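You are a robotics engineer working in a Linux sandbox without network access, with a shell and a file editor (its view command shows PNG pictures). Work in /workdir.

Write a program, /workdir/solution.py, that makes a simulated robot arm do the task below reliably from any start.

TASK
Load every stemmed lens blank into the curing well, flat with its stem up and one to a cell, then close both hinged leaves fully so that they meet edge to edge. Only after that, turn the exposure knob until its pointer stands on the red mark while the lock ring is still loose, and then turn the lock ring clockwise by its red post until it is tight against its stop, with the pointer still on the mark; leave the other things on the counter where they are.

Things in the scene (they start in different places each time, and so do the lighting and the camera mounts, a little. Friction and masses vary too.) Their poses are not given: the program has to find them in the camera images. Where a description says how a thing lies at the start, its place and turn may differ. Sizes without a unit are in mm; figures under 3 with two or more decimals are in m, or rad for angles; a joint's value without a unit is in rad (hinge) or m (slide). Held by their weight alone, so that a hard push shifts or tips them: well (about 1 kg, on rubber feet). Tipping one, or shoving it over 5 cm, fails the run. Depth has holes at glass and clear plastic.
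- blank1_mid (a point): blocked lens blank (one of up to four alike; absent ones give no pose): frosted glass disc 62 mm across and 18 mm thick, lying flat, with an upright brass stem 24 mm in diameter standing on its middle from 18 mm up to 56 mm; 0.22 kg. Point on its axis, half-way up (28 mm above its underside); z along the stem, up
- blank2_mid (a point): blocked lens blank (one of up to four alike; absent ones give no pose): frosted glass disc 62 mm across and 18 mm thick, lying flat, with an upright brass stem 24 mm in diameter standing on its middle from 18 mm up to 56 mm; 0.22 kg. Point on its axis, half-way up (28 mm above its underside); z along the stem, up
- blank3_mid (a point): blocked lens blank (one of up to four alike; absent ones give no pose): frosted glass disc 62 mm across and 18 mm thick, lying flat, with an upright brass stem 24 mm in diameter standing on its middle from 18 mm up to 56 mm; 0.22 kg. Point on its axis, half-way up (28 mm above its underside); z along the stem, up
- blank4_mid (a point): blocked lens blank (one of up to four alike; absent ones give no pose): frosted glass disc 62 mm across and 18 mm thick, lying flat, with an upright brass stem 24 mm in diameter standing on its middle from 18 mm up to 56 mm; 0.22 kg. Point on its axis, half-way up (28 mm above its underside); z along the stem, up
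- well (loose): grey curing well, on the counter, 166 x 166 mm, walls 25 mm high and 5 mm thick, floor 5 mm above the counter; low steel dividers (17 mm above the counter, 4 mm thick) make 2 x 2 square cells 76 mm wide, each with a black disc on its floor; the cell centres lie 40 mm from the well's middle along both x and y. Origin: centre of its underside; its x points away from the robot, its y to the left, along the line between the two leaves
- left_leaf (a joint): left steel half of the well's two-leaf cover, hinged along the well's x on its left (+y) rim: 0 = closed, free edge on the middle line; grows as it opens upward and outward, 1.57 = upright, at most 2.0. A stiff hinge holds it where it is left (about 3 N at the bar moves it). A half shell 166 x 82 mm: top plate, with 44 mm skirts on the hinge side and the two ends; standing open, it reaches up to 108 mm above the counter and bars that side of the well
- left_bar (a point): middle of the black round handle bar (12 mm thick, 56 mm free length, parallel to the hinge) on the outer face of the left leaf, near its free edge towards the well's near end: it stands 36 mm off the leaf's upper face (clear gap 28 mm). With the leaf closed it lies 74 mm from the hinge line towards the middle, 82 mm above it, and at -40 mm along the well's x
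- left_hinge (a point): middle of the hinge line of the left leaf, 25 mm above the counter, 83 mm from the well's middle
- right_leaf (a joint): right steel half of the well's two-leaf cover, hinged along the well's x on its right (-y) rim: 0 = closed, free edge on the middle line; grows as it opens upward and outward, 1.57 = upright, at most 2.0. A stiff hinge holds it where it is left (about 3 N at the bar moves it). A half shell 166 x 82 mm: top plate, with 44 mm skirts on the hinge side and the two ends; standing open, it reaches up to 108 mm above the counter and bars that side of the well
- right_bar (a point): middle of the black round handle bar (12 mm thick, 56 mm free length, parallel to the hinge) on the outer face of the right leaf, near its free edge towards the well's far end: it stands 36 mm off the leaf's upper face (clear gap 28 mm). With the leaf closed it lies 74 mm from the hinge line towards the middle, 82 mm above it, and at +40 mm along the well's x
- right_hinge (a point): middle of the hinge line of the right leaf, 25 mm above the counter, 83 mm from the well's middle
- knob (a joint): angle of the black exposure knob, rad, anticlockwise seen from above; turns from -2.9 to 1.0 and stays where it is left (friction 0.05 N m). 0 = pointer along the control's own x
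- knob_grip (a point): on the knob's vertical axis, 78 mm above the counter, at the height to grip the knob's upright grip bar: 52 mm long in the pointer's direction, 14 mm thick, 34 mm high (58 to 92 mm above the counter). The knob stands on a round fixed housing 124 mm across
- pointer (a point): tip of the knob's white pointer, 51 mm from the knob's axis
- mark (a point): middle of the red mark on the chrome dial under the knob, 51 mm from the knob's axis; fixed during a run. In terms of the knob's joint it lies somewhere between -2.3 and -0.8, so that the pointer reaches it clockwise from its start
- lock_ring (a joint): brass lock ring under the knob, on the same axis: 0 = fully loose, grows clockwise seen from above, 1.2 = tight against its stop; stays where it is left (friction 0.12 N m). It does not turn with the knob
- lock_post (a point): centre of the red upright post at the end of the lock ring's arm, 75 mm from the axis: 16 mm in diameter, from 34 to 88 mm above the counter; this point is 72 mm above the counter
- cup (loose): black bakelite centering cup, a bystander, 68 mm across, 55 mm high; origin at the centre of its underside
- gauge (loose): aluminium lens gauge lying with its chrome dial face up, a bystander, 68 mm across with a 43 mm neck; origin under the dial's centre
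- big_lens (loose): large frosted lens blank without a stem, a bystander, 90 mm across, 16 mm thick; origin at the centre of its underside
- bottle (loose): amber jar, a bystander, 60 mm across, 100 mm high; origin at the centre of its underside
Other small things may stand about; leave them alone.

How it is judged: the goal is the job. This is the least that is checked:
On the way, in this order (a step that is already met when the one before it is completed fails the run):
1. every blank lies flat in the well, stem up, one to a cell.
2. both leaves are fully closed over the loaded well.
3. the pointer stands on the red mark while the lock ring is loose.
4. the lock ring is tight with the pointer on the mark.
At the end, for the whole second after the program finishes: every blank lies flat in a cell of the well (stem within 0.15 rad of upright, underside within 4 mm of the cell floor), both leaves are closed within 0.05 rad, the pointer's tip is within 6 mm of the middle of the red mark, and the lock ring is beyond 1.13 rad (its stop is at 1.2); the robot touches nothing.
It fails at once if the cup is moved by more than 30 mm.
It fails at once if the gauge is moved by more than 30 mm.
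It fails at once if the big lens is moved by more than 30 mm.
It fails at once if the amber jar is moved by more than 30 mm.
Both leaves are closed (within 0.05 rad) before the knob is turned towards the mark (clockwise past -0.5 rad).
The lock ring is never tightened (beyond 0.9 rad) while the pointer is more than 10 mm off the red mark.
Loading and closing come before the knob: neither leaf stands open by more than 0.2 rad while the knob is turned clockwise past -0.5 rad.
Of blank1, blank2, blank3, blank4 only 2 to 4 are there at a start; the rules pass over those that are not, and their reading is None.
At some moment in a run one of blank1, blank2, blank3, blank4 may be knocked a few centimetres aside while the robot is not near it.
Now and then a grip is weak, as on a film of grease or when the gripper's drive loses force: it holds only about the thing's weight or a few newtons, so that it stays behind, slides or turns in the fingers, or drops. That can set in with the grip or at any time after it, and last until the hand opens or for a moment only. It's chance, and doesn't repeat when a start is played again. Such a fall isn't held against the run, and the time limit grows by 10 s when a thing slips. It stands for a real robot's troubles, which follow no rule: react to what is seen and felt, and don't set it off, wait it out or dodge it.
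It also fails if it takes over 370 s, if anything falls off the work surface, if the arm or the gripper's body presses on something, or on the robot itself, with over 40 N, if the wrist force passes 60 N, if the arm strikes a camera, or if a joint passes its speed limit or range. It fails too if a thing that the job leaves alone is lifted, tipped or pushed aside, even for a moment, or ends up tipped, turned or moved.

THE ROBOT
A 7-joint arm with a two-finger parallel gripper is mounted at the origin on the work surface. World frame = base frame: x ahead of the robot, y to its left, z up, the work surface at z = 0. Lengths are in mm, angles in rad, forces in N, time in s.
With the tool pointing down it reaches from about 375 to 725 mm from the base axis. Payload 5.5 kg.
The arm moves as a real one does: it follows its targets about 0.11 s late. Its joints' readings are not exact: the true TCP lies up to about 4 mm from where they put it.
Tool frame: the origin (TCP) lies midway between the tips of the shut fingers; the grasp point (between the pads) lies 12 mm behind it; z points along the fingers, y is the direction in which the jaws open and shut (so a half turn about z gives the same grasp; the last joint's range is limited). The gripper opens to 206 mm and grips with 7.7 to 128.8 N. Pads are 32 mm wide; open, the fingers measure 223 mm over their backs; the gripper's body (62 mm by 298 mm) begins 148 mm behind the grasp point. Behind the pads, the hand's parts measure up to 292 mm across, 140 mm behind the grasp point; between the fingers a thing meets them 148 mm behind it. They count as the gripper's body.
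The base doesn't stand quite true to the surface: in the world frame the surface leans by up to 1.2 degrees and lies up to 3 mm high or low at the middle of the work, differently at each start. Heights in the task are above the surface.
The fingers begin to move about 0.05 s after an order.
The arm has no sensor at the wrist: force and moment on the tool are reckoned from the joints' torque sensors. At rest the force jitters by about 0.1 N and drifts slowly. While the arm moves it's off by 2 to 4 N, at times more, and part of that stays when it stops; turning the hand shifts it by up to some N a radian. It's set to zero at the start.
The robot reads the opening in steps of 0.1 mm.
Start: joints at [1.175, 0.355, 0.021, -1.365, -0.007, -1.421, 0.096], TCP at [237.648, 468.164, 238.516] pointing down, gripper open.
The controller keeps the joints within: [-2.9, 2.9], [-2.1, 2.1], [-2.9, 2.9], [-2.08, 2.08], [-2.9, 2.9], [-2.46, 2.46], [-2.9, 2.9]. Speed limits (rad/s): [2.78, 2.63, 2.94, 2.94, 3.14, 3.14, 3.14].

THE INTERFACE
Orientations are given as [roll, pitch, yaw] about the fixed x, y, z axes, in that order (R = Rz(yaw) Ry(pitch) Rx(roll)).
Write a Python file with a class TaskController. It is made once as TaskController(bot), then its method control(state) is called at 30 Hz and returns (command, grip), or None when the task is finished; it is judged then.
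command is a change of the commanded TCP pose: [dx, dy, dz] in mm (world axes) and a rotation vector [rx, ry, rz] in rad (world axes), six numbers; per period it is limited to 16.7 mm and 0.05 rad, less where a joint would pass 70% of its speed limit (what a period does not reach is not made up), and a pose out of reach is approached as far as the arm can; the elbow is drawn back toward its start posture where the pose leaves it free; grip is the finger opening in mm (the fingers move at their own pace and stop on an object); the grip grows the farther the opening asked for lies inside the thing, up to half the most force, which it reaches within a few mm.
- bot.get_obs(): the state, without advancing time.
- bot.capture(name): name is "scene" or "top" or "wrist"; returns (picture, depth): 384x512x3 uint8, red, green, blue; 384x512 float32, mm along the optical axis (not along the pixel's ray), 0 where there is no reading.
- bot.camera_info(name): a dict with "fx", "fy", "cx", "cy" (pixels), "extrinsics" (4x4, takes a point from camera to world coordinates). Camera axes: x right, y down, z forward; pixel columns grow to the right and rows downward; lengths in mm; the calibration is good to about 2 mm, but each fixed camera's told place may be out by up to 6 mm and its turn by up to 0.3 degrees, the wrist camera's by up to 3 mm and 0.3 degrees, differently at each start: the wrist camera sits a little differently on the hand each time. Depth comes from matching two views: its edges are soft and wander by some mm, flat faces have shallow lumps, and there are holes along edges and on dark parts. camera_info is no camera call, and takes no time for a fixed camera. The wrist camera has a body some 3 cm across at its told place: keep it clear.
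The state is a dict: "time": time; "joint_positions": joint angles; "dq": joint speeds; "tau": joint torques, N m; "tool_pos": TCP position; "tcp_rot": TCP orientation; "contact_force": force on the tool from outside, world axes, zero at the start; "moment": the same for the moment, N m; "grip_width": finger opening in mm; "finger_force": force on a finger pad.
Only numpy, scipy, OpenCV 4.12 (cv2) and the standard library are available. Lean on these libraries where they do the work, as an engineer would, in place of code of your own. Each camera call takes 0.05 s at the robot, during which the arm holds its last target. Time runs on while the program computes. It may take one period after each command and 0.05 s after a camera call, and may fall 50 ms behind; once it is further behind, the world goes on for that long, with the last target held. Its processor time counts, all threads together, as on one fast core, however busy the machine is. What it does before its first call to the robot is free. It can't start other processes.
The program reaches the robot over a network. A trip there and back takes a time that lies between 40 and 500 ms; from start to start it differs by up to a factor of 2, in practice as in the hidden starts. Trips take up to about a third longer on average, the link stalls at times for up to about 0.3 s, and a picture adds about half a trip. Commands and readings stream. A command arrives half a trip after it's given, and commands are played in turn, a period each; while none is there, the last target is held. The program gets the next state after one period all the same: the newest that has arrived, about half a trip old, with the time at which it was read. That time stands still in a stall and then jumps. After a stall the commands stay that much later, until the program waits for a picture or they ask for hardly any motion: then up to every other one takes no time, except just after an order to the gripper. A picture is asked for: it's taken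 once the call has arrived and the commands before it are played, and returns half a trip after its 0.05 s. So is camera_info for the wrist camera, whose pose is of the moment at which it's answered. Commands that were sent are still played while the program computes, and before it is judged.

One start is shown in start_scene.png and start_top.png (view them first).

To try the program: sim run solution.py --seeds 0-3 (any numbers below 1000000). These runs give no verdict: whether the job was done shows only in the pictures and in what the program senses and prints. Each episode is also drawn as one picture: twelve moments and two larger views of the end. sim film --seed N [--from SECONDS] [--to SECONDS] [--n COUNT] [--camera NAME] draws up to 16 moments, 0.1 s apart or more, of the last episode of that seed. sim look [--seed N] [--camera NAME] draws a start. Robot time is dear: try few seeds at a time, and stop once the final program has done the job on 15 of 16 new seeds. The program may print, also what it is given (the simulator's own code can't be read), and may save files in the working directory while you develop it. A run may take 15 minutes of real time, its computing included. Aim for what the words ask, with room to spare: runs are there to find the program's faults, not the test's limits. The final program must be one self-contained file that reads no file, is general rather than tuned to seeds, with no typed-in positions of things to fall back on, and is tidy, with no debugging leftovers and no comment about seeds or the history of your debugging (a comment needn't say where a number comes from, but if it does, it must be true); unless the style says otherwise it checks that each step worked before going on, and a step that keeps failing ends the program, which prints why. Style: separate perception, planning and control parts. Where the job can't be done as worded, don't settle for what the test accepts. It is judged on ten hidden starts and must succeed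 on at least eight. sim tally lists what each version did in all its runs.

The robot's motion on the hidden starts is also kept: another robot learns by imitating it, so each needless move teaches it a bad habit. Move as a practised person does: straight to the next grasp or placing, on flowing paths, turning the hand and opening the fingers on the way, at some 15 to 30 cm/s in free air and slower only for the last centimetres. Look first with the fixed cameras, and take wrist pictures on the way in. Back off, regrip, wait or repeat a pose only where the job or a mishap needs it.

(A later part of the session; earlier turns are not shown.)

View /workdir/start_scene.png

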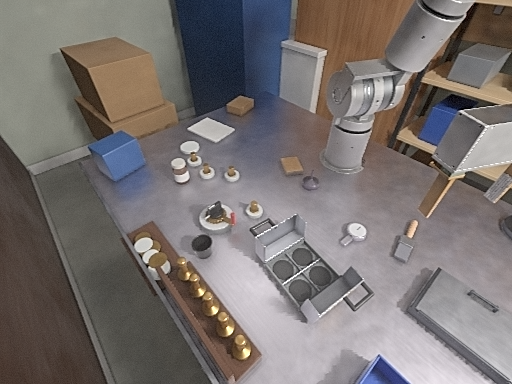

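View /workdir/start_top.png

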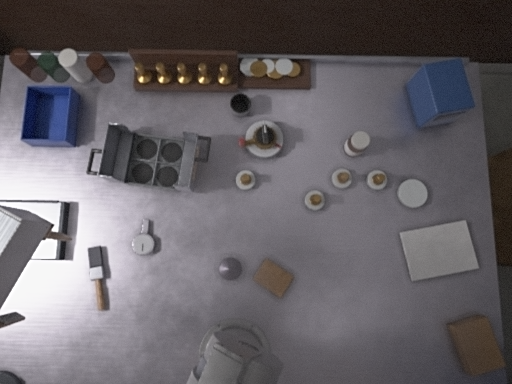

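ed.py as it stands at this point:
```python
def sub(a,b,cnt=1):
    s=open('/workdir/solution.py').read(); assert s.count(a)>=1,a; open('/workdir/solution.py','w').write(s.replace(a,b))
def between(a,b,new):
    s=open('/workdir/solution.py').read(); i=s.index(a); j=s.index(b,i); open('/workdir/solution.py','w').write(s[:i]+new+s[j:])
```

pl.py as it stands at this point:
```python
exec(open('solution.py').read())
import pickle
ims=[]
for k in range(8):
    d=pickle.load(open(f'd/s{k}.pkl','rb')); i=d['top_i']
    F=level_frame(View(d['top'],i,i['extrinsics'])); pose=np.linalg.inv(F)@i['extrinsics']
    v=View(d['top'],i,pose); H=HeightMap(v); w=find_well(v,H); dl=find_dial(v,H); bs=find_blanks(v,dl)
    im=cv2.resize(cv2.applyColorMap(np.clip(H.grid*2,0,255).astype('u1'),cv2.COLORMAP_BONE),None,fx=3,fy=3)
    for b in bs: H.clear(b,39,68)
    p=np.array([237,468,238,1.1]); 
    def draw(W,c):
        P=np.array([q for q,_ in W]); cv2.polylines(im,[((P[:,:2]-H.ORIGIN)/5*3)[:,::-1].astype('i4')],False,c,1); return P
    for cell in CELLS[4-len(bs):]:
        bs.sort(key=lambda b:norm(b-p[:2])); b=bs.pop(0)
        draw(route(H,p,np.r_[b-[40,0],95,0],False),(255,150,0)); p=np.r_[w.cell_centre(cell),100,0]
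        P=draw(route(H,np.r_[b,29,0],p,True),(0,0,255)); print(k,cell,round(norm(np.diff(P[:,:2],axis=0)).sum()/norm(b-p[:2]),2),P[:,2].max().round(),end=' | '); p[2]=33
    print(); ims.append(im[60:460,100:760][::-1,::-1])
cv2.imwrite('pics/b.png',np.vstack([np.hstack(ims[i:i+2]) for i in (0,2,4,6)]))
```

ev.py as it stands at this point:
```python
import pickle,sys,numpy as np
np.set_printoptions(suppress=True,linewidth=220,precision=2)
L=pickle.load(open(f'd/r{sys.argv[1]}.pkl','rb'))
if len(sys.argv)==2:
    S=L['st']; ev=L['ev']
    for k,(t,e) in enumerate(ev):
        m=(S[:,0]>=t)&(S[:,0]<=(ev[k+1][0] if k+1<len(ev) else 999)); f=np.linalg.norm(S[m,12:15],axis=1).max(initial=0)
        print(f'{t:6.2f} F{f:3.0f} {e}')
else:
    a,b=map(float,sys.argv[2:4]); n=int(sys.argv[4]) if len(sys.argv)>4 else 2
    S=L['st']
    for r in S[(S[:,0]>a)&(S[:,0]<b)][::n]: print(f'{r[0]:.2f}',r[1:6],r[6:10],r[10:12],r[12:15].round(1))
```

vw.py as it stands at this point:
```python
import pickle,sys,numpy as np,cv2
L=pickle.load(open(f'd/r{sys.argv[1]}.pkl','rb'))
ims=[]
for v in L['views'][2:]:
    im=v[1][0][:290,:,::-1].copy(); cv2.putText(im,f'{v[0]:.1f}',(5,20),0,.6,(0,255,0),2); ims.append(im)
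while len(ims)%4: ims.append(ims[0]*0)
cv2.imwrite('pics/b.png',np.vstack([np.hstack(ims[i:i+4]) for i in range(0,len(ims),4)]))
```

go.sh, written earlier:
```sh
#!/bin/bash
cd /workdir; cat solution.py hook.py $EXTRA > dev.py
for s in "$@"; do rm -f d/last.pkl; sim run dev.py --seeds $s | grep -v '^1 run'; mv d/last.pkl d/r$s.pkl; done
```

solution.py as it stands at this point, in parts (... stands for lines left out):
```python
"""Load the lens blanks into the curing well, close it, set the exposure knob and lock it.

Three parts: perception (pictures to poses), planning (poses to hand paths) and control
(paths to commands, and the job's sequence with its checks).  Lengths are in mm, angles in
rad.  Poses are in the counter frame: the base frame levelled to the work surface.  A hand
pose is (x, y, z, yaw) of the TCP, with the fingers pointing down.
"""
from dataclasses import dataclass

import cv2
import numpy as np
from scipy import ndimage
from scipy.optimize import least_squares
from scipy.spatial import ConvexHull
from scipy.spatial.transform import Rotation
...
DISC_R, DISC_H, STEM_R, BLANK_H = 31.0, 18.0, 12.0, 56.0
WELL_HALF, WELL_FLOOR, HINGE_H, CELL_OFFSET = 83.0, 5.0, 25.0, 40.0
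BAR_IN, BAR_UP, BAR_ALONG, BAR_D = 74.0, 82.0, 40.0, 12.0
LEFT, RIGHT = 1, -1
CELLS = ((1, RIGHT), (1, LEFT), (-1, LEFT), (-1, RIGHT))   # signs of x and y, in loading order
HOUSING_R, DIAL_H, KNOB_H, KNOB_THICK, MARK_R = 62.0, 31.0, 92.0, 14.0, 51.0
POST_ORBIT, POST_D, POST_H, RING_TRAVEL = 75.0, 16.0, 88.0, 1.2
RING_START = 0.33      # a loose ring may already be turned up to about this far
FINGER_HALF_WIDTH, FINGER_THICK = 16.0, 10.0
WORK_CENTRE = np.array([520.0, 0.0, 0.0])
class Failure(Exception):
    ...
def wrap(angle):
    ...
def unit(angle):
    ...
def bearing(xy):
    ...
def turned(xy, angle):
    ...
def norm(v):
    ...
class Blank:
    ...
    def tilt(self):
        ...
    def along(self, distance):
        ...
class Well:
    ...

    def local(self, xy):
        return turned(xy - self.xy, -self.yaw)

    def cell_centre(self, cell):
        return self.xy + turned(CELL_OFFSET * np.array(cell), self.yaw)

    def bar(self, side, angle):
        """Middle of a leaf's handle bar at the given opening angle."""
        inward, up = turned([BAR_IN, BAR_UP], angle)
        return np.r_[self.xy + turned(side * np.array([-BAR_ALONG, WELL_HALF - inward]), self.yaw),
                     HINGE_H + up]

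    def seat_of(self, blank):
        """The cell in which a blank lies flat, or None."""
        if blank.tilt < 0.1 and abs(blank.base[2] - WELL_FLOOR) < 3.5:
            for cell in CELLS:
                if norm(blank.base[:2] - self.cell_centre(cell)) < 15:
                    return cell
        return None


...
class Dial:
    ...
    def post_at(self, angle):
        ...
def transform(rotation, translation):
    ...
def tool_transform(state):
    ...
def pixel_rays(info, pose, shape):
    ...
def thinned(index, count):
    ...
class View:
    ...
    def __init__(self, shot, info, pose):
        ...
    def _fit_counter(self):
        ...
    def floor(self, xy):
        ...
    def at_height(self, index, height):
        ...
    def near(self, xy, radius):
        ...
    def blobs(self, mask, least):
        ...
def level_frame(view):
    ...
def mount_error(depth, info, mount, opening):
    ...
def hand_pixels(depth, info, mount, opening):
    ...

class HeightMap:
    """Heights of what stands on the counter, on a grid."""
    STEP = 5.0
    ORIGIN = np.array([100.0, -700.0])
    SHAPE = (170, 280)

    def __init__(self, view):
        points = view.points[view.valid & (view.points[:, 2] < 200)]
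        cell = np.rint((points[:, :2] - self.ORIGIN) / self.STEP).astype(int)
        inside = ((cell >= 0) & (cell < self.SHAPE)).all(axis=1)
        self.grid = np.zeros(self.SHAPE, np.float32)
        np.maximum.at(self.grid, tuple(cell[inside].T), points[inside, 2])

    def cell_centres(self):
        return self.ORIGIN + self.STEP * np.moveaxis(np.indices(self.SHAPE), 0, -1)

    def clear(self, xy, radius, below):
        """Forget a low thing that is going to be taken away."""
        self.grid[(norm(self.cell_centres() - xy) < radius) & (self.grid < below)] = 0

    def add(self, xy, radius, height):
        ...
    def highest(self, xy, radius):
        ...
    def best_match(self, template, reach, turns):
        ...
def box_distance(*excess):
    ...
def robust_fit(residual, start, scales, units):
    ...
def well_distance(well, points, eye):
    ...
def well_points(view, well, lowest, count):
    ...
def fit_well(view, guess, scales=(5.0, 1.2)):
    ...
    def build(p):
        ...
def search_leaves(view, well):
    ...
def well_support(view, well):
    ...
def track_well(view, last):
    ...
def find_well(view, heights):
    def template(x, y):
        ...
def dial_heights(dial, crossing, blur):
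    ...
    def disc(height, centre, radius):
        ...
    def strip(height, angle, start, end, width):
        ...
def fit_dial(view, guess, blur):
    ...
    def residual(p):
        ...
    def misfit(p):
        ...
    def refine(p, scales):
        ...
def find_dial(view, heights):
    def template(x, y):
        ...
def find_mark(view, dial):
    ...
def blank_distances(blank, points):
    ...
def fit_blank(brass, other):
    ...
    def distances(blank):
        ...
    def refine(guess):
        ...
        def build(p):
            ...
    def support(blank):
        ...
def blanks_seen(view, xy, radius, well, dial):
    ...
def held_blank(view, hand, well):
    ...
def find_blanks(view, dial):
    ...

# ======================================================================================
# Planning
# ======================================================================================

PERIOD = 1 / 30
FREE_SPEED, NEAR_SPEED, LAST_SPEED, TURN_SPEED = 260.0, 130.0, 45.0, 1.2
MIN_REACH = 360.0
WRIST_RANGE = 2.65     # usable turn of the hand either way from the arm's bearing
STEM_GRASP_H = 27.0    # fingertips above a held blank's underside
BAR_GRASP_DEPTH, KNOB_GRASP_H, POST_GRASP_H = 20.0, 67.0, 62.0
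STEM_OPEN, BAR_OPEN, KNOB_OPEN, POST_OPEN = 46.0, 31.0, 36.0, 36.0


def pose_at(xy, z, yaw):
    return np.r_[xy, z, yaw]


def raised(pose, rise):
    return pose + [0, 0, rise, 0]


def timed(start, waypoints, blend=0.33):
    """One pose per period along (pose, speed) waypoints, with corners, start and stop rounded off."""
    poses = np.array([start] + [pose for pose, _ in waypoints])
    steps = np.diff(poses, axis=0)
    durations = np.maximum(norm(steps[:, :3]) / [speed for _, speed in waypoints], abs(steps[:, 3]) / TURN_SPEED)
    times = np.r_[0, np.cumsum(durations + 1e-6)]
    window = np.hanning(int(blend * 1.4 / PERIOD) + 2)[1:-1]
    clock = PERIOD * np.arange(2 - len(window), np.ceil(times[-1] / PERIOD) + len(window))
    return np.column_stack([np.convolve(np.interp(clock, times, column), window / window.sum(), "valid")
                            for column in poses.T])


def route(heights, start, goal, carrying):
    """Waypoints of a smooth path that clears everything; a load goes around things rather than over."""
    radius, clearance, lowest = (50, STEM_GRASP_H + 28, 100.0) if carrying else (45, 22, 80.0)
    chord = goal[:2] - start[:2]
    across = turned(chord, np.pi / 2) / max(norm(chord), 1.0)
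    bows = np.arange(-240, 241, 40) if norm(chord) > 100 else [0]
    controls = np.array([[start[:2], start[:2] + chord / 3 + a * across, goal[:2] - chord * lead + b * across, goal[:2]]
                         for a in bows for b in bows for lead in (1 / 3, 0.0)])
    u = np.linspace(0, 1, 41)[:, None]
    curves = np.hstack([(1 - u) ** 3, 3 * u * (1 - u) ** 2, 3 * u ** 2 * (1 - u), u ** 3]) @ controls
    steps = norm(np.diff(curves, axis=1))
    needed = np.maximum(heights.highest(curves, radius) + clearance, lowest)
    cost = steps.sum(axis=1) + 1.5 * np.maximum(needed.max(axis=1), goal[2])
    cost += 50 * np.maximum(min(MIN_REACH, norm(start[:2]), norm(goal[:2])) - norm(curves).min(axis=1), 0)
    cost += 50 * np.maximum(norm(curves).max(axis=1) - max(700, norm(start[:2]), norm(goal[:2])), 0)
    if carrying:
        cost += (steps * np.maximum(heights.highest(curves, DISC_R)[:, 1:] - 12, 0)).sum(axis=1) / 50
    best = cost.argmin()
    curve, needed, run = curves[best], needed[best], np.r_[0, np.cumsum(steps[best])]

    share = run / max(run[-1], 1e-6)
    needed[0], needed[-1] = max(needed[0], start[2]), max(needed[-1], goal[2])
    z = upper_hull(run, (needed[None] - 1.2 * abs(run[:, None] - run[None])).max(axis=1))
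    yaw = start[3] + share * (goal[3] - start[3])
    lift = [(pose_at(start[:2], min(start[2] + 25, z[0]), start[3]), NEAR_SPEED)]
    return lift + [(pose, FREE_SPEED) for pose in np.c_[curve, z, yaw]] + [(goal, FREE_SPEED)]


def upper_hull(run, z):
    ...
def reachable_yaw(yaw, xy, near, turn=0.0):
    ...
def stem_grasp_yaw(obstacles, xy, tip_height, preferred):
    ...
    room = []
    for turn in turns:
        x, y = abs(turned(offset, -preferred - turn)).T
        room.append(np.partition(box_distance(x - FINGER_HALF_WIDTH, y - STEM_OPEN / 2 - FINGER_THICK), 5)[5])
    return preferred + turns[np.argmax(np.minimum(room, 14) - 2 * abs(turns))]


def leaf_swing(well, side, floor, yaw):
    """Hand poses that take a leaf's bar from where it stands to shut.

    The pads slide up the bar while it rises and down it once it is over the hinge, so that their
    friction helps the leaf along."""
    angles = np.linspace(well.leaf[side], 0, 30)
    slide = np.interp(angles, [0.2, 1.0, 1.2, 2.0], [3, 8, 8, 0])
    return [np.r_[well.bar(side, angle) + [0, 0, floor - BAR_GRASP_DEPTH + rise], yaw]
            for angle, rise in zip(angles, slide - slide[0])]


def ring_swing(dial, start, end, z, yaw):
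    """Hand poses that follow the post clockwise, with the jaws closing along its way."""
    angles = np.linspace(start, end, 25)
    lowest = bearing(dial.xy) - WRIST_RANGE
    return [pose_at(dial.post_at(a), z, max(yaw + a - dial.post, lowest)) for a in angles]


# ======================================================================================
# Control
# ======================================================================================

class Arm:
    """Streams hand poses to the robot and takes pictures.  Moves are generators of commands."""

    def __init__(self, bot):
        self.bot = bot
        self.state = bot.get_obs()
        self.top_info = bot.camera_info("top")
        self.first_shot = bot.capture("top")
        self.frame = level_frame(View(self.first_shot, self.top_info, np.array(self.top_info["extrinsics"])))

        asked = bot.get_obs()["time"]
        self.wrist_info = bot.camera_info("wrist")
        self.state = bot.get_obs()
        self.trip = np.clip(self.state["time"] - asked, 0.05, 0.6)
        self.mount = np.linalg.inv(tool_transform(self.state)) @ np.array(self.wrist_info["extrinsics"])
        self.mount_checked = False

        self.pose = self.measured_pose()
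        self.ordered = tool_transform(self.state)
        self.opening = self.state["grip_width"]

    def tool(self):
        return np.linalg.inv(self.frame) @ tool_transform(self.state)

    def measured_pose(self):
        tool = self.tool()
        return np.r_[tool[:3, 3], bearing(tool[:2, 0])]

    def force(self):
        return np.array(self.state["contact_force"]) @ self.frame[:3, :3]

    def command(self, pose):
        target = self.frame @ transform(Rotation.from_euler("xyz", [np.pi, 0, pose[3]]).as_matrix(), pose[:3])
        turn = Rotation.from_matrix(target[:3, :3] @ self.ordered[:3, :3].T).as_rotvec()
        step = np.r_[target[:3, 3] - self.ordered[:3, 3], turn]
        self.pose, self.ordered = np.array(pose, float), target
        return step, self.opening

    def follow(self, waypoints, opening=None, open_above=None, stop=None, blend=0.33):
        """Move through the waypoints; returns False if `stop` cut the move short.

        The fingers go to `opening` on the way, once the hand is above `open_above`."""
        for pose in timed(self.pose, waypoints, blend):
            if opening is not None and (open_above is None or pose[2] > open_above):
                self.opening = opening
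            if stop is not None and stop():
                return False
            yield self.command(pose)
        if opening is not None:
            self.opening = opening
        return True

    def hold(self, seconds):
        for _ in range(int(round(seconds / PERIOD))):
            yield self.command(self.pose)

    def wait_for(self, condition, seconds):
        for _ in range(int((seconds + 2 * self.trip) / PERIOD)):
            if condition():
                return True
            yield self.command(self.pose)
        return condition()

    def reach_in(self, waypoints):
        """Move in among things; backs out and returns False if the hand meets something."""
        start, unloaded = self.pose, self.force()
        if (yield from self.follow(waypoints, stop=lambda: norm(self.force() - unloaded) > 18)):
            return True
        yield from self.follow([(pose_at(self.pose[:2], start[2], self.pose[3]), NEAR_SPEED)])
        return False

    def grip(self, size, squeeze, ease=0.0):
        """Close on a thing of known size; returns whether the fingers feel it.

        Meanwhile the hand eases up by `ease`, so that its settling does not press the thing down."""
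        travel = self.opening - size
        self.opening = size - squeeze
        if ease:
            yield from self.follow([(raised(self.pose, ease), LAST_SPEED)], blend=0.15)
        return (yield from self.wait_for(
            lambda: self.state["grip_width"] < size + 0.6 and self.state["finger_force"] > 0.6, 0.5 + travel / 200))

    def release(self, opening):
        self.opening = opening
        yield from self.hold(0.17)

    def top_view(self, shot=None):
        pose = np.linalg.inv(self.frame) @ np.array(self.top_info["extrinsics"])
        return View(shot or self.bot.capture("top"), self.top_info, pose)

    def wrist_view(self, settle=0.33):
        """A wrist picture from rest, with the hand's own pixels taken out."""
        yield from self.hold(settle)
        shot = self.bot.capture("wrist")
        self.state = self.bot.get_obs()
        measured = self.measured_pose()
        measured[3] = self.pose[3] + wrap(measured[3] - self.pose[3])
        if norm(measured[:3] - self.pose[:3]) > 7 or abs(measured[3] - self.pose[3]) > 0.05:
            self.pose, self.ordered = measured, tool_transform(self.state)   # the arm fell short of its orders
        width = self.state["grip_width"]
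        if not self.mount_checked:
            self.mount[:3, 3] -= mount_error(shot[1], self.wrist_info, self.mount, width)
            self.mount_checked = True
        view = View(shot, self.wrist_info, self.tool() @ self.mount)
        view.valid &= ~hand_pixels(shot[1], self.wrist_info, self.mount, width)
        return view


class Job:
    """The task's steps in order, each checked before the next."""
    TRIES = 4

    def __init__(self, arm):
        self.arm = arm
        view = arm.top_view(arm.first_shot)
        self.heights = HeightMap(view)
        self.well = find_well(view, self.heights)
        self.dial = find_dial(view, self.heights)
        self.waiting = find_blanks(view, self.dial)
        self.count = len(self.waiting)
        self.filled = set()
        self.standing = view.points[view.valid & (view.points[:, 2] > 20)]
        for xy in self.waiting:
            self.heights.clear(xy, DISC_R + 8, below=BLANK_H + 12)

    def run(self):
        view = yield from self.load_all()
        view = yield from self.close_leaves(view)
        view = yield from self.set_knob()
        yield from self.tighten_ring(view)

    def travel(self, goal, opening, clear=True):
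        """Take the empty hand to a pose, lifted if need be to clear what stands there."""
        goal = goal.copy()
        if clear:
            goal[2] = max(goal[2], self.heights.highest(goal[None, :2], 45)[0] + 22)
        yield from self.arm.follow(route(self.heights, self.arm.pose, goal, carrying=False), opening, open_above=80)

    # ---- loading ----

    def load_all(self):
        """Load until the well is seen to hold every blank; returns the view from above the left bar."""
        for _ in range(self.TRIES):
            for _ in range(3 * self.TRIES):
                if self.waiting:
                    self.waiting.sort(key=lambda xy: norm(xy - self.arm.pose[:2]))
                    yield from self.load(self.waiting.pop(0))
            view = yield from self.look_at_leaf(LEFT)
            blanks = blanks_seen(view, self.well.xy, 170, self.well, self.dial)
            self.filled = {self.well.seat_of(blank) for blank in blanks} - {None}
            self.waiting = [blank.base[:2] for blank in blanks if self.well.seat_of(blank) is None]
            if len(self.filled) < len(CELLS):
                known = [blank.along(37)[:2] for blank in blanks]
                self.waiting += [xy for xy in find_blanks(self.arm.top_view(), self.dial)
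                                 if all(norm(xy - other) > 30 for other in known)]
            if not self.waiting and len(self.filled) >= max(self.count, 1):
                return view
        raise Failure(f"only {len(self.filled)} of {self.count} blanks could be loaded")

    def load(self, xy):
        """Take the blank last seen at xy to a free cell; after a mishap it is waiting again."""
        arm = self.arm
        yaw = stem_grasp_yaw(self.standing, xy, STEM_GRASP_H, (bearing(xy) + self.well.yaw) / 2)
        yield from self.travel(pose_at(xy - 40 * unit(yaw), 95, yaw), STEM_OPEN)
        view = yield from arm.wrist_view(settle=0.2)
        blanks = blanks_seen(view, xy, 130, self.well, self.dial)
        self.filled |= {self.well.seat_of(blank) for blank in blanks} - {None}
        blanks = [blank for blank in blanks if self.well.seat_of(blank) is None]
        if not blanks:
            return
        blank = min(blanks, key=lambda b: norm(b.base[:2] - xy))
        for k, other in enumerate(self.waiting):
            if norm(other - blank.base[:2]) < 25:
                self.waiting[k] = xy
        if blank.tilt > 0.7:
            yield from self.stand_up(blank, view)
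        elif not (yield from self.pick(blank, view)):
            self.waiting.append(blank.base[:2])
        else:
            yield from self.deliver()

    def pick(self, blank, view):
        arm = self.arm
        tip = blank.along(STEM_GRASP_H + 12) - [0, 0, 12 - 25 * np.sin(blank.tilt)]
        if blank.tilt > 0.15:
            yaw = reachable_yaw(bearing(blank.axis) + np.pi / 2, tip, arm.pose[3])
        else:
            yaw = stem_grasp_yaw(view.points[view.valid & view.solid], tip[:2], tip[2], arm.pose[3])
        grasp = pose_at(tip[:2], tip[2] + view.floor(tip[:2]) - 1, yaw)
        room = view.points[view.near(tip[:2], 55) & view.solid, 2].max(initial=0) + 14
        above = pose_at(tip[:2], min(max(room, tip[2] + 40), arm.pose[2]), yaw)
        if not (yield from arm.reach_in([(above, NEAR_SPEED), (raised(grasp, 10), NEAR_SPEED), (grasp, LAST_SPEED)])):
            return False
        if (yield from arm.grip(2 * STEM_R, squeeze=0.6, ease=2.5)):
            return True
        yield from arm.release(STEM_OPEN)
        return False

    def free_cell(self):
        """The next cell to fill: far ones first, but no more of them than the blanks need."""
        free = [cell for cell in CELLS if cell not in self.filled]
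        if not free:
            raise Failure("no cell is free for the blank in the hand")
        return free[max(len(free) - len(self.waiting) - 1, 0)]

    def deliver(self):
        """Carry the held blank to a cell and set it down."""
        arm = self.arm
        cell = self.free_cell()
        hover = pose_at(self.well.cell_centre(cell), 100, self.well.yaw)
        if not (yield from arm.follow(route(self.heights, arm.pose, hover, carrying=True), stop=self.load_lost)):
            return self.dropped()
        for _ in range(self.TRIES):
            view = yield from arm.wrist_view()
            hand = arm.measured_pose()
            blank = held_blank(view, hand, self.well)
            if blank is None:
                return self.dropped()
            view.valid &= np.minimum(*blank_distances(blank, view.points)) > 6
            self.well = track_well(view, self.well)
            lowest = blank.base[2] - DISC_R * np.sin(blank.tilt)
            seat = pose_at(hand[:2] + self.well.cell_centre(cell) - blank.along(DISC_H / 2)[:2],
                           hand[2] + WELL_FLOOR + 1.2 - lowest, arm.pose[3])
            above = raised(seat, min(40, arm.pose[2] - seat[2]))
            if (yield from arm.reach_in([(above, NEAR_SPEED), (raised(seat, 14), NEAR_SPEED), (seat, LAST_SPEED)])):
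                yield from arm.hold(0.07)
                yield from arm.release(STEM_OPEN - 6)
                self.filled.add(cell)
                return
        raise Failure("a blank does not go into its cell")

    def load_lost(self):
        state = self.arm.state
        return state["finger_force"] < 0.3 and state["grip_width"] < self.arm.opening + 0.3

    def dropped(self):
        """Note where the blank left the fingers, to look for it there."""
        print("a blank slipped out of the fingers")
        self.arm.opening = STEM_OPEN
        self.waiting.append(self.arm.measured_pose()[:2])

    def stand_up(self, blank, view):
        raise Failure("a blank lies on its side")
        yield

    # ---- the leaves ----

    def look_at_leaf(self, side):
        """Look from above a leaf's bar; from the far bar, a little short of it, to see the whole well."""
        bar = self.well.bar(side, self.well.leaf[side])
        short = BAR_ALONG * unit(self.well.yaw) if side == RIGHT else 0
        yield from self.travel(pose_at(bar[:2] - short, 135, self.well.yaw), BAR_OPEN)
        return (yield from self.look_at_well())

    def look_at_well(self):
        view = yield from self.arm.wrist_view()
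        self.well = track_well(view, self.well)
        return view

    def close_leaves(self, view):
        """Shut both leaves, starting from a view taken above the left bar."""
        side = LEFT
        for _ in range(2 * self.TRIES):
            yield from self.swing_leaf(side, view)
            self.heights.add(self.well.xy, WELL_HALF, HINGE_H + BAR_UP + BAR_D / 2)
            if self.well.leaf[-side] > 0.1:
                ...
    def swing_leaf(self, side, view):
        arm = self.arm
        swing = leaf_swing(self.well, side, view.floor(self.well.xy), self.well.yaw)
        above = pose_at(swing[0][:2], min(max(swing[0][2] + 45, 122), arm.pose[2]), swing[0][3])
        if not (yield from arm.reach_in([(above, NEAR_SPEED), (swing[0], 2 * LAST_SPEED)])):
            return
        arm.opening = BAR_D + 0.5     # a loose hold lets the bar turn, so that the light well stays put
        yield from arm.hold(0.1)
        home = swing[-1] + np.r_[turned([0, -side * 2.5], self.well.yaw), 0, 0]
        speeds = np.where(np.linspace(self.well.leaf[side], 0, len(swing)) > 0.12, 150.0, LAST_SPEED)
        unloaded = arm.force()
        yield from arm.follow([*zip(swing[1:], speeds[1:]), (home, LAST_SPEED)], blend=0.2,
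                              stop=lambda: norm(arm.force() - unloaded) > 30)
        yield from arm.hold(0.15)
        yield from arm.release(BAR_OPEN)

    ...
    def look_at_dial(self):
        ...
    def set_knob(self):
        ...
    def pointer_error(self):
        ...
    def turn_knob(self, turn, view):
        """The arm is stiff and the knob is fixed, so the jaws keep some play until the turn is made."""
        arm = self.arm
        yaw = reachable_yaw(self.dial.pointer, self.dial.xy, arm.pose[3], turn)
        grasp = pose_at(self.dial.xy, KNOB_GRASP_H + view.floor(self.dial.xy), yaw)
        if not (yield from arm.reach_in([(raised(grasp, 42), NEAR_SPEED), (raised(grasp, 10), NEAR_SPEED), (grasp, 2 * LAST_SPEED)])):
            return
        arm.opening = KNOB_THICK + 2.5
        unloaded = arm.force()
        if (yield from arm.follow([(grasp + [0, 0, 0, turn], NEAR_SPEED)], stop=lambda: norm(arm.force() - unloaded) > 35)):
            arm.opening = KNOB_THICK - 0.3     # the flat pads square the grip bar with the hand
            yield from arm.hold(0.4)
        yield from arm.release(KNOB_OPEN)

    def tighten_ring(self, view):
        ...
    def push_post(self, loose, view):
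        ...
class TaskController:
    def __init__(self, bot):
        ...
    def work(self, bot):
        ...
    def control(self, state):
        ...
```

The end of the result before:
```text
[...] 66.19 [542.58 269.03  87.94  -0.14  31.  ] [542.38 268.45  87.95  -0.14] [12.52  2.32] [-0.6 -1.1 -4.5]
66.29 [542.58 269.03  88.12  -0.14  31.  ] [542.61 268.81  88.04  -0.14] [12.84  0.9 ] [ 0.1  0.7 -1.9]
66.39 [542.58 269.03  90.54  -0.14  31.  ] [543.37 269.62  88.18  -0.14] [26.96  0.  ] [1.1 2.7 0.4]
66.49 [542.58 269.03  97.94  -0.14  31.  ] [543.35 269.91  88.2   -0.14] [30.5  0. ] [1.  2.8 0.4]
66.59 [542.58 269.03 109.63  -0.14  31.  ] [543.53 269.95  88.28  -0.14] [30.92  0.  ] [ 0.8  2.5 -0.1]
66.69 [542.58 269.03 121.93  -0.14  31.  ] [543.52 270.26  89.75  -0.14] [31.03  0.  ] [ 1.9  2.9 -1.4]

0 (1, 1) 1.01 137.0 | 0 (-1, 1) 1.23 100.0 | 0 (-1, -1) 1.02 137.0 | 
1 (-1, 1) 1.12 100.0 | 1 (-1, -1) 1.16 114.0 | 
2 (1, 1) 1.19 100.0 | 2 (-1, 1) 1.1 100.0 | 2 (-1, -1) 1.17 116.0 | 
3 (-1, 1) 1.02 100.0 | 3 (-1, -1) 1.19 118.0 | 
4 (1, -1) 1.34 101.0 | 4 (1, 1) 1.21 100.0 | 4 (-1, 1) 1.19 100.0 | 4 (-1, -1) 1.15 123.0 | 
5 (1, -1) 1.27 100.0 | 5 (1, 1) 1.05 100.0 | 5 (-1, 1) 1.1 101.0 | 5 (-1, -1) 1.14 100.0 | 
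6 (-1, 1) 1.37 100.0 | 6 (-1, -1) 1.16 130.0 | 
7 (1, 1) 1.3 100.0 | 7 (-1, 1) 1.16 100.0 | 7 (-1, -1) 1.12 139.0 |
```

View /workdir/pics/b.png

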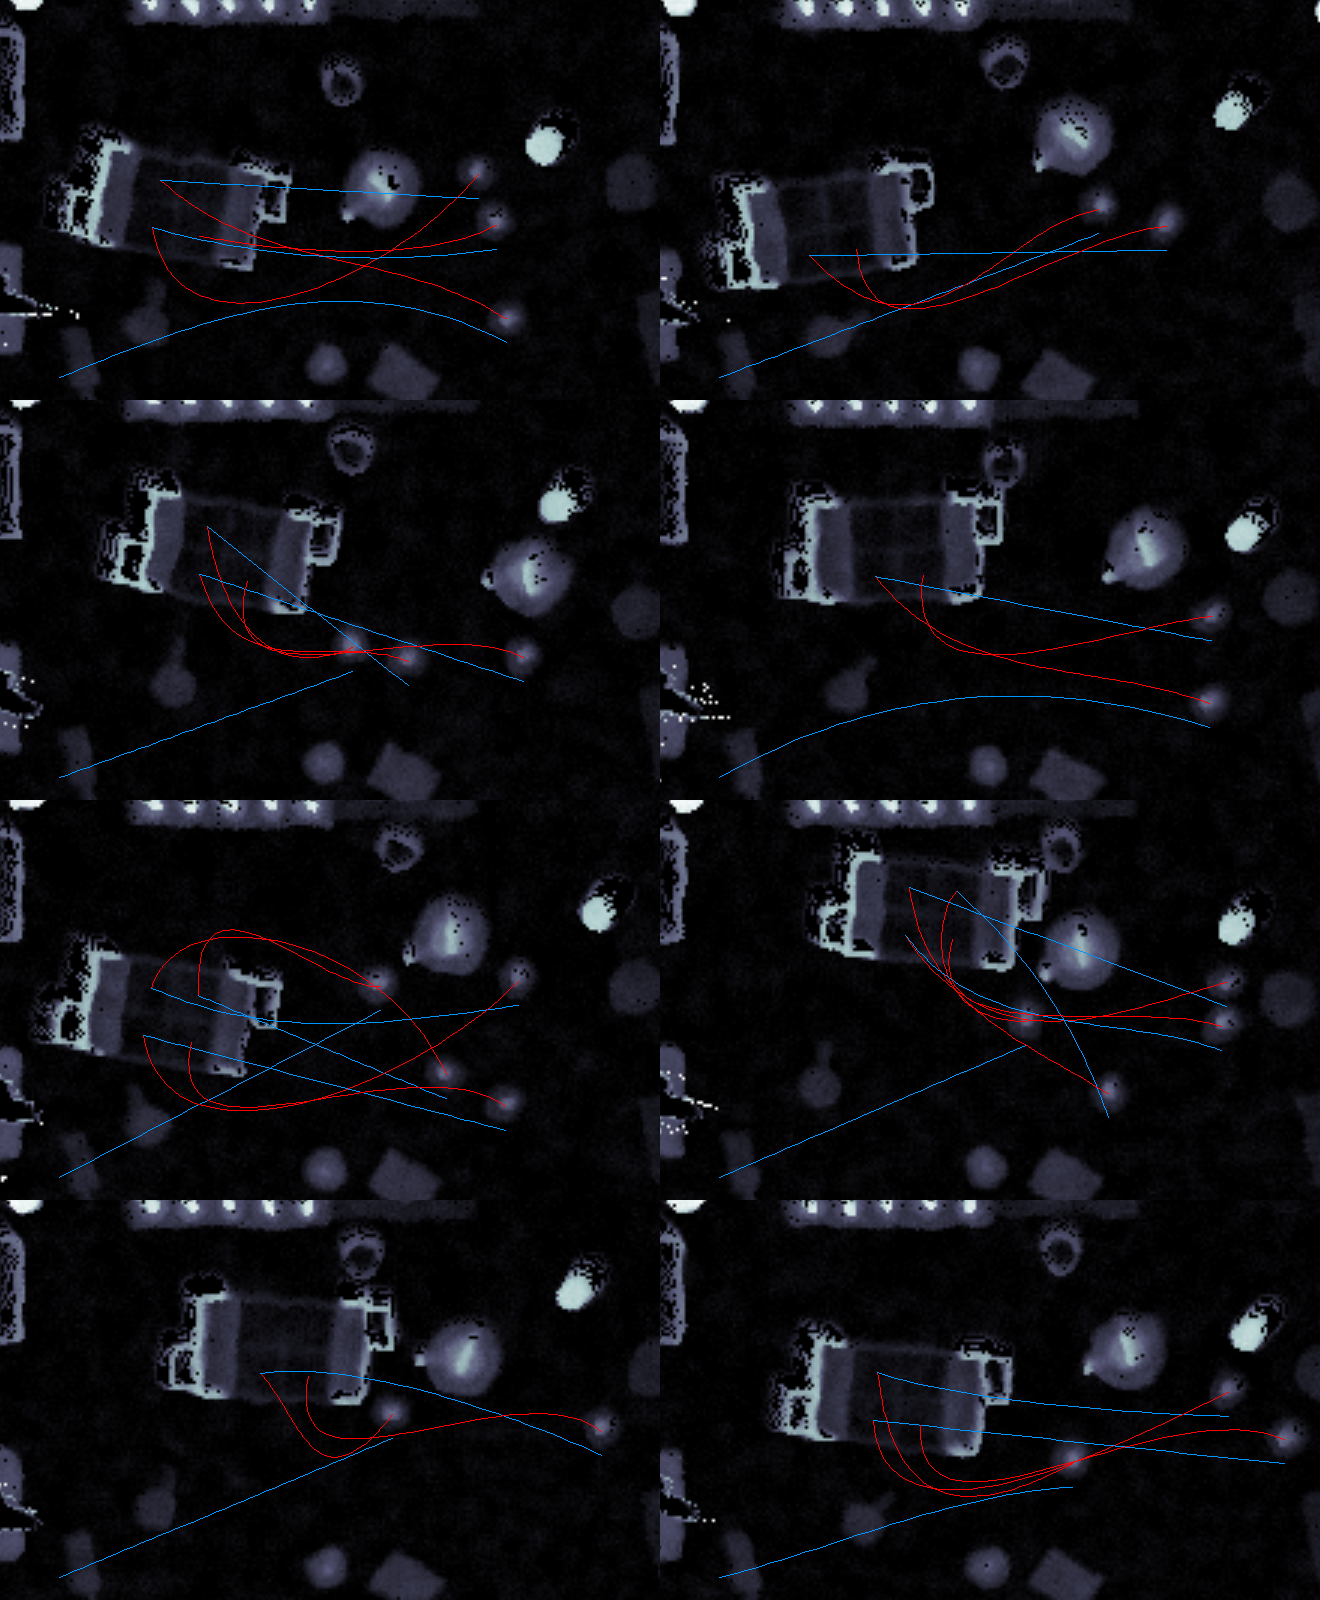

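```bash
cd /workdir; python3 - <<'E'
from ed import *
sub("pose is (x, y, z, yaw) of the TCP, with the fingers pointing down.","pose is (x, y, z, yaw, lean) of the TCP; lean tips the downward fingers about the jaws' axis.")
between("    def bar(self","    def seat_of",'''    def on_leaf(self, side, angle, along, inward, up):
        """A point of a leaf, given as it lies from the hinge when shut, at an opening angle."""
        inward, up = turned([inward, up], angle)
        return np.r_[self.xy + turned([along, side * (WELL_HALF - inward)], self.yaw), HINGE_H + up]

    def bar(self, side, angle):
        return self.on_leaf(side, angle, -side * BAR_ALONG, BAR_IN, BAR_UP)

    def crest(self):
        """Points along the upper edges of the open leaves and of their bars."""
        points = []
        for side, angle in self.leaf.items():
            corners = [(-WELL_HALF, 83, 0), (-WELL_HALF, 83, 48), (WELL_HALF, 83, 48), (WELL_HALF, 83, 0)]
            edges = [*zip(corners, corners[1:]), ((0, 80, BAR_UP), (-2 * side * BAR_ALONG, 80, BAR_UP))]
            points += [np.linspace(self.on_leaf(side, angle, *a), self.on_leaf(side, angle, *b), 35) for a, b in edges]
        return np.vstack(points)

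''')
between("    def __init__(self, view):\n        points = view.points[view.valid & (view.points[:, 2] < 200)]","    def cell_centres",'''    def __init__(self, view):
        self.grid = np.zeros(self.SHAPE, np.float32)
        self.add_points(view.points[view.valid & (view.points[:, 2] < 200)])

    def add_points(self, points):
        cell = np.rint((points[:, :2] - self.ORIGIN) / self.STEP).astype(int)
        inside = ((cell >= 0) & (cell < self.SHAPE)).all(axis=1)
        np.maximum.at(self.grid, tuple(cell[inside].T), points[inside, 2])

''')
sub('''below=BLANK_H + 12)
''','''below=BLANK_H + 12)
        self.heights.add_points(self.well.crest())     # overhead depth blurs thin parts down
        self.heights.add(self.dial.xy, 26, KNOB_H)
        self.heights.add(self.dial.post_at(self.dial.post), POST_D / 2, POST_H)
''')
sub('''def pose_at(xy, z, yaw):
    return np.r_[xy, z, yaw]''','''def pose_at(xy, z, yaw, lean=0.0):
    return np.r_[xy, z, yaw, lean]


def hand_rotation(pose):
    return Rotation.from_euler("xyz", [np.pi, pose[4], pose[3]])''')
sub("pose + [0, 0, rise, 0]","pose + [0, 0, rise, 0, 0]")
sub("abs(steps[:, 3]) / TURN_SPEED","norm(steps[:, 3:]) / TURN_SPEED")
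sub('''[(pose, FREE_SPEED) for pose in np.c_[curve, z, yaw]]''','''[(pose_at(*point), FREE_SPEED) for point in zip(curve, z, yaw)]''')
sub("grasp + [0, 0, 0, turn]","grasp + [0, 0, 0, turn, 0]")
sub("np.r_[tool[:3, 3], bearing(tool[:2, 0])]","np.r_[tool[:3, 3], bearing(tool[:2, 0]), -np.arcsin(tool[2, 0])]")
sub('transform(Rotation.from_euler("xyz", [np.pi, 0, pose[3]]).as_matrix(), pose[:3])','transform(hand_rotation(pose).as_matrix(), pose[:3])')
sub("(pose_at(self.pose[:2], start[2], self.pose[3]), NEAR_SPEED)","(raised(self.pose, start[2] - self.pose[2]), NEAR_SPEED)")
sub("20.0, 67.0, 62.0","19.0, 67.0, 62.0")
sub("MIN_REACH = 360.0","MIN_REACH, WRIST_LENGTH = 365.0, 440.0")
between("def leaf_swing","def ring_swing",'''def leaf_swing(well, side, floor):
    """Waypoints that take a leaf's bar from where it stands to a little past shut.

    The pads slide up the bar while it rises and down it once it is over the hinge, so that their
    friction helps the leaf along."""
    angles = np.linspace(well.leaf[side], -0.03, 30)
    slide = np.interp(angles, [-0.03, 1.0, 1.2, max(angles[0], 1.3)], [0, 6, 6, 1])
    bars = [well.bar(side, angle) for angle in angles]
    return [(pose_at(bar[:2], bar[2] + floor - BAR_GRASP_DEPTH + rise, well.yaw), 150.0 if angle > 0.07 else LAST_SPEED)
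            for bar, rise, angle in zip(bars, slide - slide[0], angles)]


def free_spot(heights, near, blanks):
    """The nearest place well within reach where a blank can be put on the bare counter."""
    places = heights.cell_centres().reshape(-1, 2)
    places = places[(abs(norm(places) - 510) < 80) & (heights.highest(places, 65) < 14) & (heights.highest(places, 110) < 70)]
    for xy in blanks:
        places = places[norm(places - xy) > 110]
    if not len(places):
        raise Failure("there is no room to stand a fallen blank up")
    return places[norm(places - near).argmin()]


def righting_poses(blank, floor, spot, present_yaw):
    """Grasp across a fallen blank's stem, and the pose that sets it on its rim, steep enough to drop flat."""
    heading = bearing(blank.axis)
    lean = next((a for a in (0.46, 0.35) if norm(blank.base[:2] + WRIST_LENGTH * np.sin(a) * unit(heading)) > MIN_REACH), 0.25)
    yaw = reachable_yaw(heading, blank.base, present_yaw)
    sense = np.sign(np.cos(yaw - heading))
    fingers = np.r_[-np.sin(lean) * unit(heading), -np.cos(lean)]
    stem = blank.along(40 + 30 * (0.46 - lean))
    depth = min(9, (stem[2] - FINGER_HALF_WIDTH * np.sin(lean) - 5) / np.cos(lean))
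    grasp = np.r_[stem + depth * fingers + [0, 0, floor], yaw, sense * lean]

    tilt = 0.68
    sideways = reachable_yaw(bearing(spot) + np.pi / 2, spot, yaw)
    put = pose_at(spot, 0, sideways, sense * (lean + tilt - blank.tilt))
    base = (hand_rotation(put) * hand_rotation(grasp).inv()).apply(blank.base + [0, 0, floor] - grasp[:3])
    put[:3] = np.r_[spot, floor + DISC_R * np.sin(tilt) + 5] - base
    return grasp, put


''')
between("        swing = leaf_swing(self.well","        yield from arm.hold(0.15)\n        yield from arm.release(BAR_OPEN)",'''        (grasp, _), *swing = leaf_swing(self.well, side, view.floor(self.well.xy))
        above = pose_at(grasp[:2], min(max(grasp[2] + 45, 122), arm.pose[2]), grasp[3])
        if not (yield from arm.reach_in([(above, NEAR_SPEED), (grasp, 2 * LAST_SPEED)])):
            return
        arm.opening = BAR_D + 0.5     # a loose hold lets the bar turn, so that the light well stays put
        yield from arm.hold(0.1)
        unloaded = arm.force()
        yield from arm.follow(swing, blend=0.2, stop=lambda: norm(arm.force() - unloaded) > 30)
''')
between("    def stand_up","    # ---- the leaves",'''    def stand_up(self, blank, view):
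        """Stand a blank that lies on its side on the counter, to be picked up from there."""
        arm = self.arm
        spot = free_spot(self.heights, blank.base[:2], self.waiting)
        grasp, put = righting_poses(blank, view.floor(blank.base[:2]), spot, arm.pose[3])
        clear = max(self.heights.highest(np.linspace(grasp[:2], put[:2], 20), 70).max(), BLANK_H) + 60
        yield from arm.follow([(raised(grasp, max(arm.pose[2] - grasp[2], 70)), NEAR_SPEED)])
        yield from arm.hold(arm.trip + 0.2)
        if norm(arm.measured_pose()[:3] - arm.pose[:3]) > 7:
            raise Failure("a fallen blank lies where the hand cannot reach its stem")
        held = (yield from arm.reach_in([(raised(grasp, 12), 2 * LAST_SPEED), (grasp, LAST_SPEED / 2)]))
        held = held and (yield from arm.grip(2 * STEM_R, squeeze=0.9, ease=1.0))
        if held:
            yield from arm.follow([(raised(grasp, clear - grasp[2]), NEAR_SPEED), (raised(put, clear - put[2]), FREE_SPEED),
                                   (raised(put, 15), NEAR_SPEED), (put, LAST_SPEED)])
        yield from arm.release(STEM_OPEN)
        self.waiting.append(spot if held else blank.base[:2])
        yield from arm.follow([(raised(arm.pose, 50), NEAR_SPEED), (pose_at(arm.pose[:2], clear, arm.pose[3]), NEAR_SPEED)])

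''')
sub("        yield from self.travel(pose_at(xy - 40 * unit(yaw), 95, yaw), STEM_OPEN)","        short = np.clip(norm(xy) - 335, 0, 40)     # from here the fingers do not hide the blank\n        yield from self.travel(pose_at(xy - short * unit(yaw), 95, yaw), STEM_OPEN)")
sub('''    def travel(self, goal, opening, clear=True):''','''    def travel(self, goal, opening):''')
sub('''        goal = goal.copy()
        if clear:
            goal[2] = max(goal[2], self.heights.highest(goal[None, :2], 45)[0] + 22)
''','''        goal = raised(goal, max(self.heights.highest(goal[None, :2], 45)[0] + 22 - goal[2], 0))
''')
sub("hover = pose_at(self.well.cell_centre(cell), 100, self.well.yaw)","hover = pose_at(self.well.cell_centre(cell), CARRY_H, self.well.yaw)")
sub("STEM_GRASP_H + 28, 100.0)","STEM_GRASP_H + 24, CARRY_H)")
sub("BAR_GRASP_DEPTH, KNOB","CARRY_H = 100.0        # a held blank then passes over any other\nBAR_GRASP_DEPTH, KNOB")
sub("        view = yield from self.close_leaves(view)","        yield from self.close_leaves(view)")
E
sed -i 's/np.r_\[st\[.time.\],a.pose,a.opening,a.measured_pose()/np.r_[st["time"],a.pose[:4],a.opening,a.measured_pose()[:4]/' hook.py
sed -i 's/1\.1\]); /1.1,0]); H.add_points(w.crest()); H.add(dl.xy,26,92); H.add(dl.post_at(dl.post),8,88)/; s/95,0\]/95,0,0]/; s/100,0\]/100,0,0]/; s/29,0\]/29,0,0]/' pl.py; python3 pl.py
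cat > x_lie.py <<'E'
_ra=Job.run
def _run(s):
    arm=s.arm
    for xy,yaw,lean in zip(list(s.waiting),[-0.6,1.0,0.3,-1.8],[1.05,-1.05,1.05,1.05]):
        yield from s.travel(pose_at(xy-40*unit(-.3),95,-.3),STEM_OPEN)
        view=yield from arm.wrist_view()
        b=min(blanks_seen(view,xy,100,s.well,s.dial),key=lambda b:norm(b.base[:2]-xy))
        yield from s.pick(b,view)
        p=pose_at([440,-130],170,yaw)
        yield from arm.follow([(raised(arm.pose,130),130),(p,200),(pose_at(p[:2],75,yaw,lean),130),(pose_at(p[:2],50+view.floor(p[:2]),yaw,lean),60)])
        yield from arm.release(70); yield from arm.hold(.5)
        yield from arm.follow([(raised(arm.pose,70),130),(pose_at(p[:2],130,-.3),130)])
        s.waiting=[x for x in s.waiting if x is not xy]; rest=s.waiting
        yield from s.load(p[:2].copy())
        while len(s.waiting)>s.count-len(s.filled)-1 and len(s.waiting)>0 and not any(s.waiting[-1] is r for r in ORIG):
            yield from s.load(s.waiting.pop())
        print('filled',len(s.filled),arm.state['time'])
def _run2(s):
    global ORIG; ORIG=list(s.waiting); yield from _run(s)
Job.run=_run2
E
EXTRA=x_lie.py ./go.sh 3; python3 ev.py 3 | grep -v -e reach_in -e view -e support| cut -c1-200; python3 vw.py 3
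```

View /workdir/pics/b.png

```text
0 (1, 1) 1.01 145.0 | 0 (-1, 1) 1.19 100.0 | 0 (-1, -1) 1.17 157.0 | 
1 (-1, 1) 1.12 100.0 | 1 (-1, -1) 1.16 110.0 | 
2 (1, 1) 1.19 100.0 | 2 (-1, 1) 1.1 100.0 | 2 (-1, -1) 1.17 112.0 | 
3 (-1, 1) 1.02 100.0 | 3 (-1, -1) 1.19 114.0 | 
4 (1, -1) 1.34 100.0 | 4 (1, 1) 1.21 100.0 | 4 (-1, 1) 1.16 154.0 | 4 (-1, -1) 1.15 157.0 | 
5 (1, -1) 1.22 107.0 | 5 (1, 1) 1.05 100.0 | 5 (-1, 1) 1.1 100.0 | 5 (-1, -1) 1.16 100.0 | 
6 (-1, 1) 1.14 158.0 | 6 (-1, -1) 1.16 126.0 | 
7 (1, 1) 1.3 100.0 | 7 (-1, 1) 1.16 100.0 | 7 (-1, -1) 1.12 157.0 | 
seed 3: ran (41.35 s, 1.21 s of it while the program computed)
  peaks (forces smoothed over 0.04 s; joint_speed as a share of its limit): {'wrist_N': 9.96, 'joint_speed': 0.73}
  printed:
    filled 1 20.5833
    filled 2 39.9083
    done
    trip 0.14 loads 2 swings 0 turns 0 pushes 0 false []
seed 3 drawn, picture: /workdir/pics/film_24_3.png
  0.00 F  0 fit_dial -> Dial(xy=([ 611.34, -244.92]), pointer=(0.3172924852493213), post=(2.1768494742168167))
  0.00 F  4 find_blanks -> [([ 360.75, -349.05], dtype=float32), ([ 505.33, -351.98], dtype=float32)]
  5.03 F  0 mount_error -> [0.71 0.1  0.  ]
  5.03 F  0 blanks_seen -> [Blank(base=([ 356.16, -347.71,    0.01]), axis=([-0.01,  0.  ,  1.  ]))]
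  5.03 F  0 > pick
  6.40 F  3 > grip
  6.83 F  3 < grip True
  6.83 F  9 < pick True
 10.70 F  6 > release
 13.23 F  4 > load
 14.40 F  0 blanks_seen -> [Blank(base=([ 409.51, -111.34,   -0.09]), axis=([-0.,  0.,  1.]))]
 14.40 F  0 > pick
 15.67 F  5 > grip
 16.11 F  5 < grip True
 16.11 F  5 < pick True
 16.11 F  8 > deliver
 18.90 F  0 held_blank -> Blank(base=([572.58, 208.7 ,  72.62]), axis=([-0.01,  0.01,  1.  ]))
 18.90 F  0 track_well -> Well(xy=([611.11, 169.63]), yaw=(0.024847751193004027), leaf={1: (1.8057137441248725), -1: (1.6958682914989776)})
 20.42 F  5 > release
 24.11 F  0 blanks_seen -> [Blank(base=([ 501.22, -350.41,   -0.24]), axis=([-0., -0.,  1.]))]
 24.11 F  0 > pick
 25.46 F  4 > grip
 25.89 F  4 < grip True
 25.89 F  7 < pick True
 29.73 F  4 > release
 32.73 F  4 > load
 33.82 F  0 blanks_seen -> [Blank(base=([458.01, -91.5 ,  -0.25]), axis=([-0.,  0.,  1.]))]
 33.82 F  0 > pick
 35.28 F  4 > grip
 35.68 F  4 < grip True
 35.68 F  4 < pick True
 35.68 F  7 > deliver
 38.29 F  0 held_blank -> Blank(base=([569.67, 130.28,  74.52]), axis=([ 0.01, -0.01,  1.  ]))
 38.29 F  0 track_well -> Well(xy=([610.93, 172.41]), yaw=(0.021283368420714033), leaf={1: (1.8084200755586455), -1: (1.6985524907910694)})
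 39.74 F 12 > release
```

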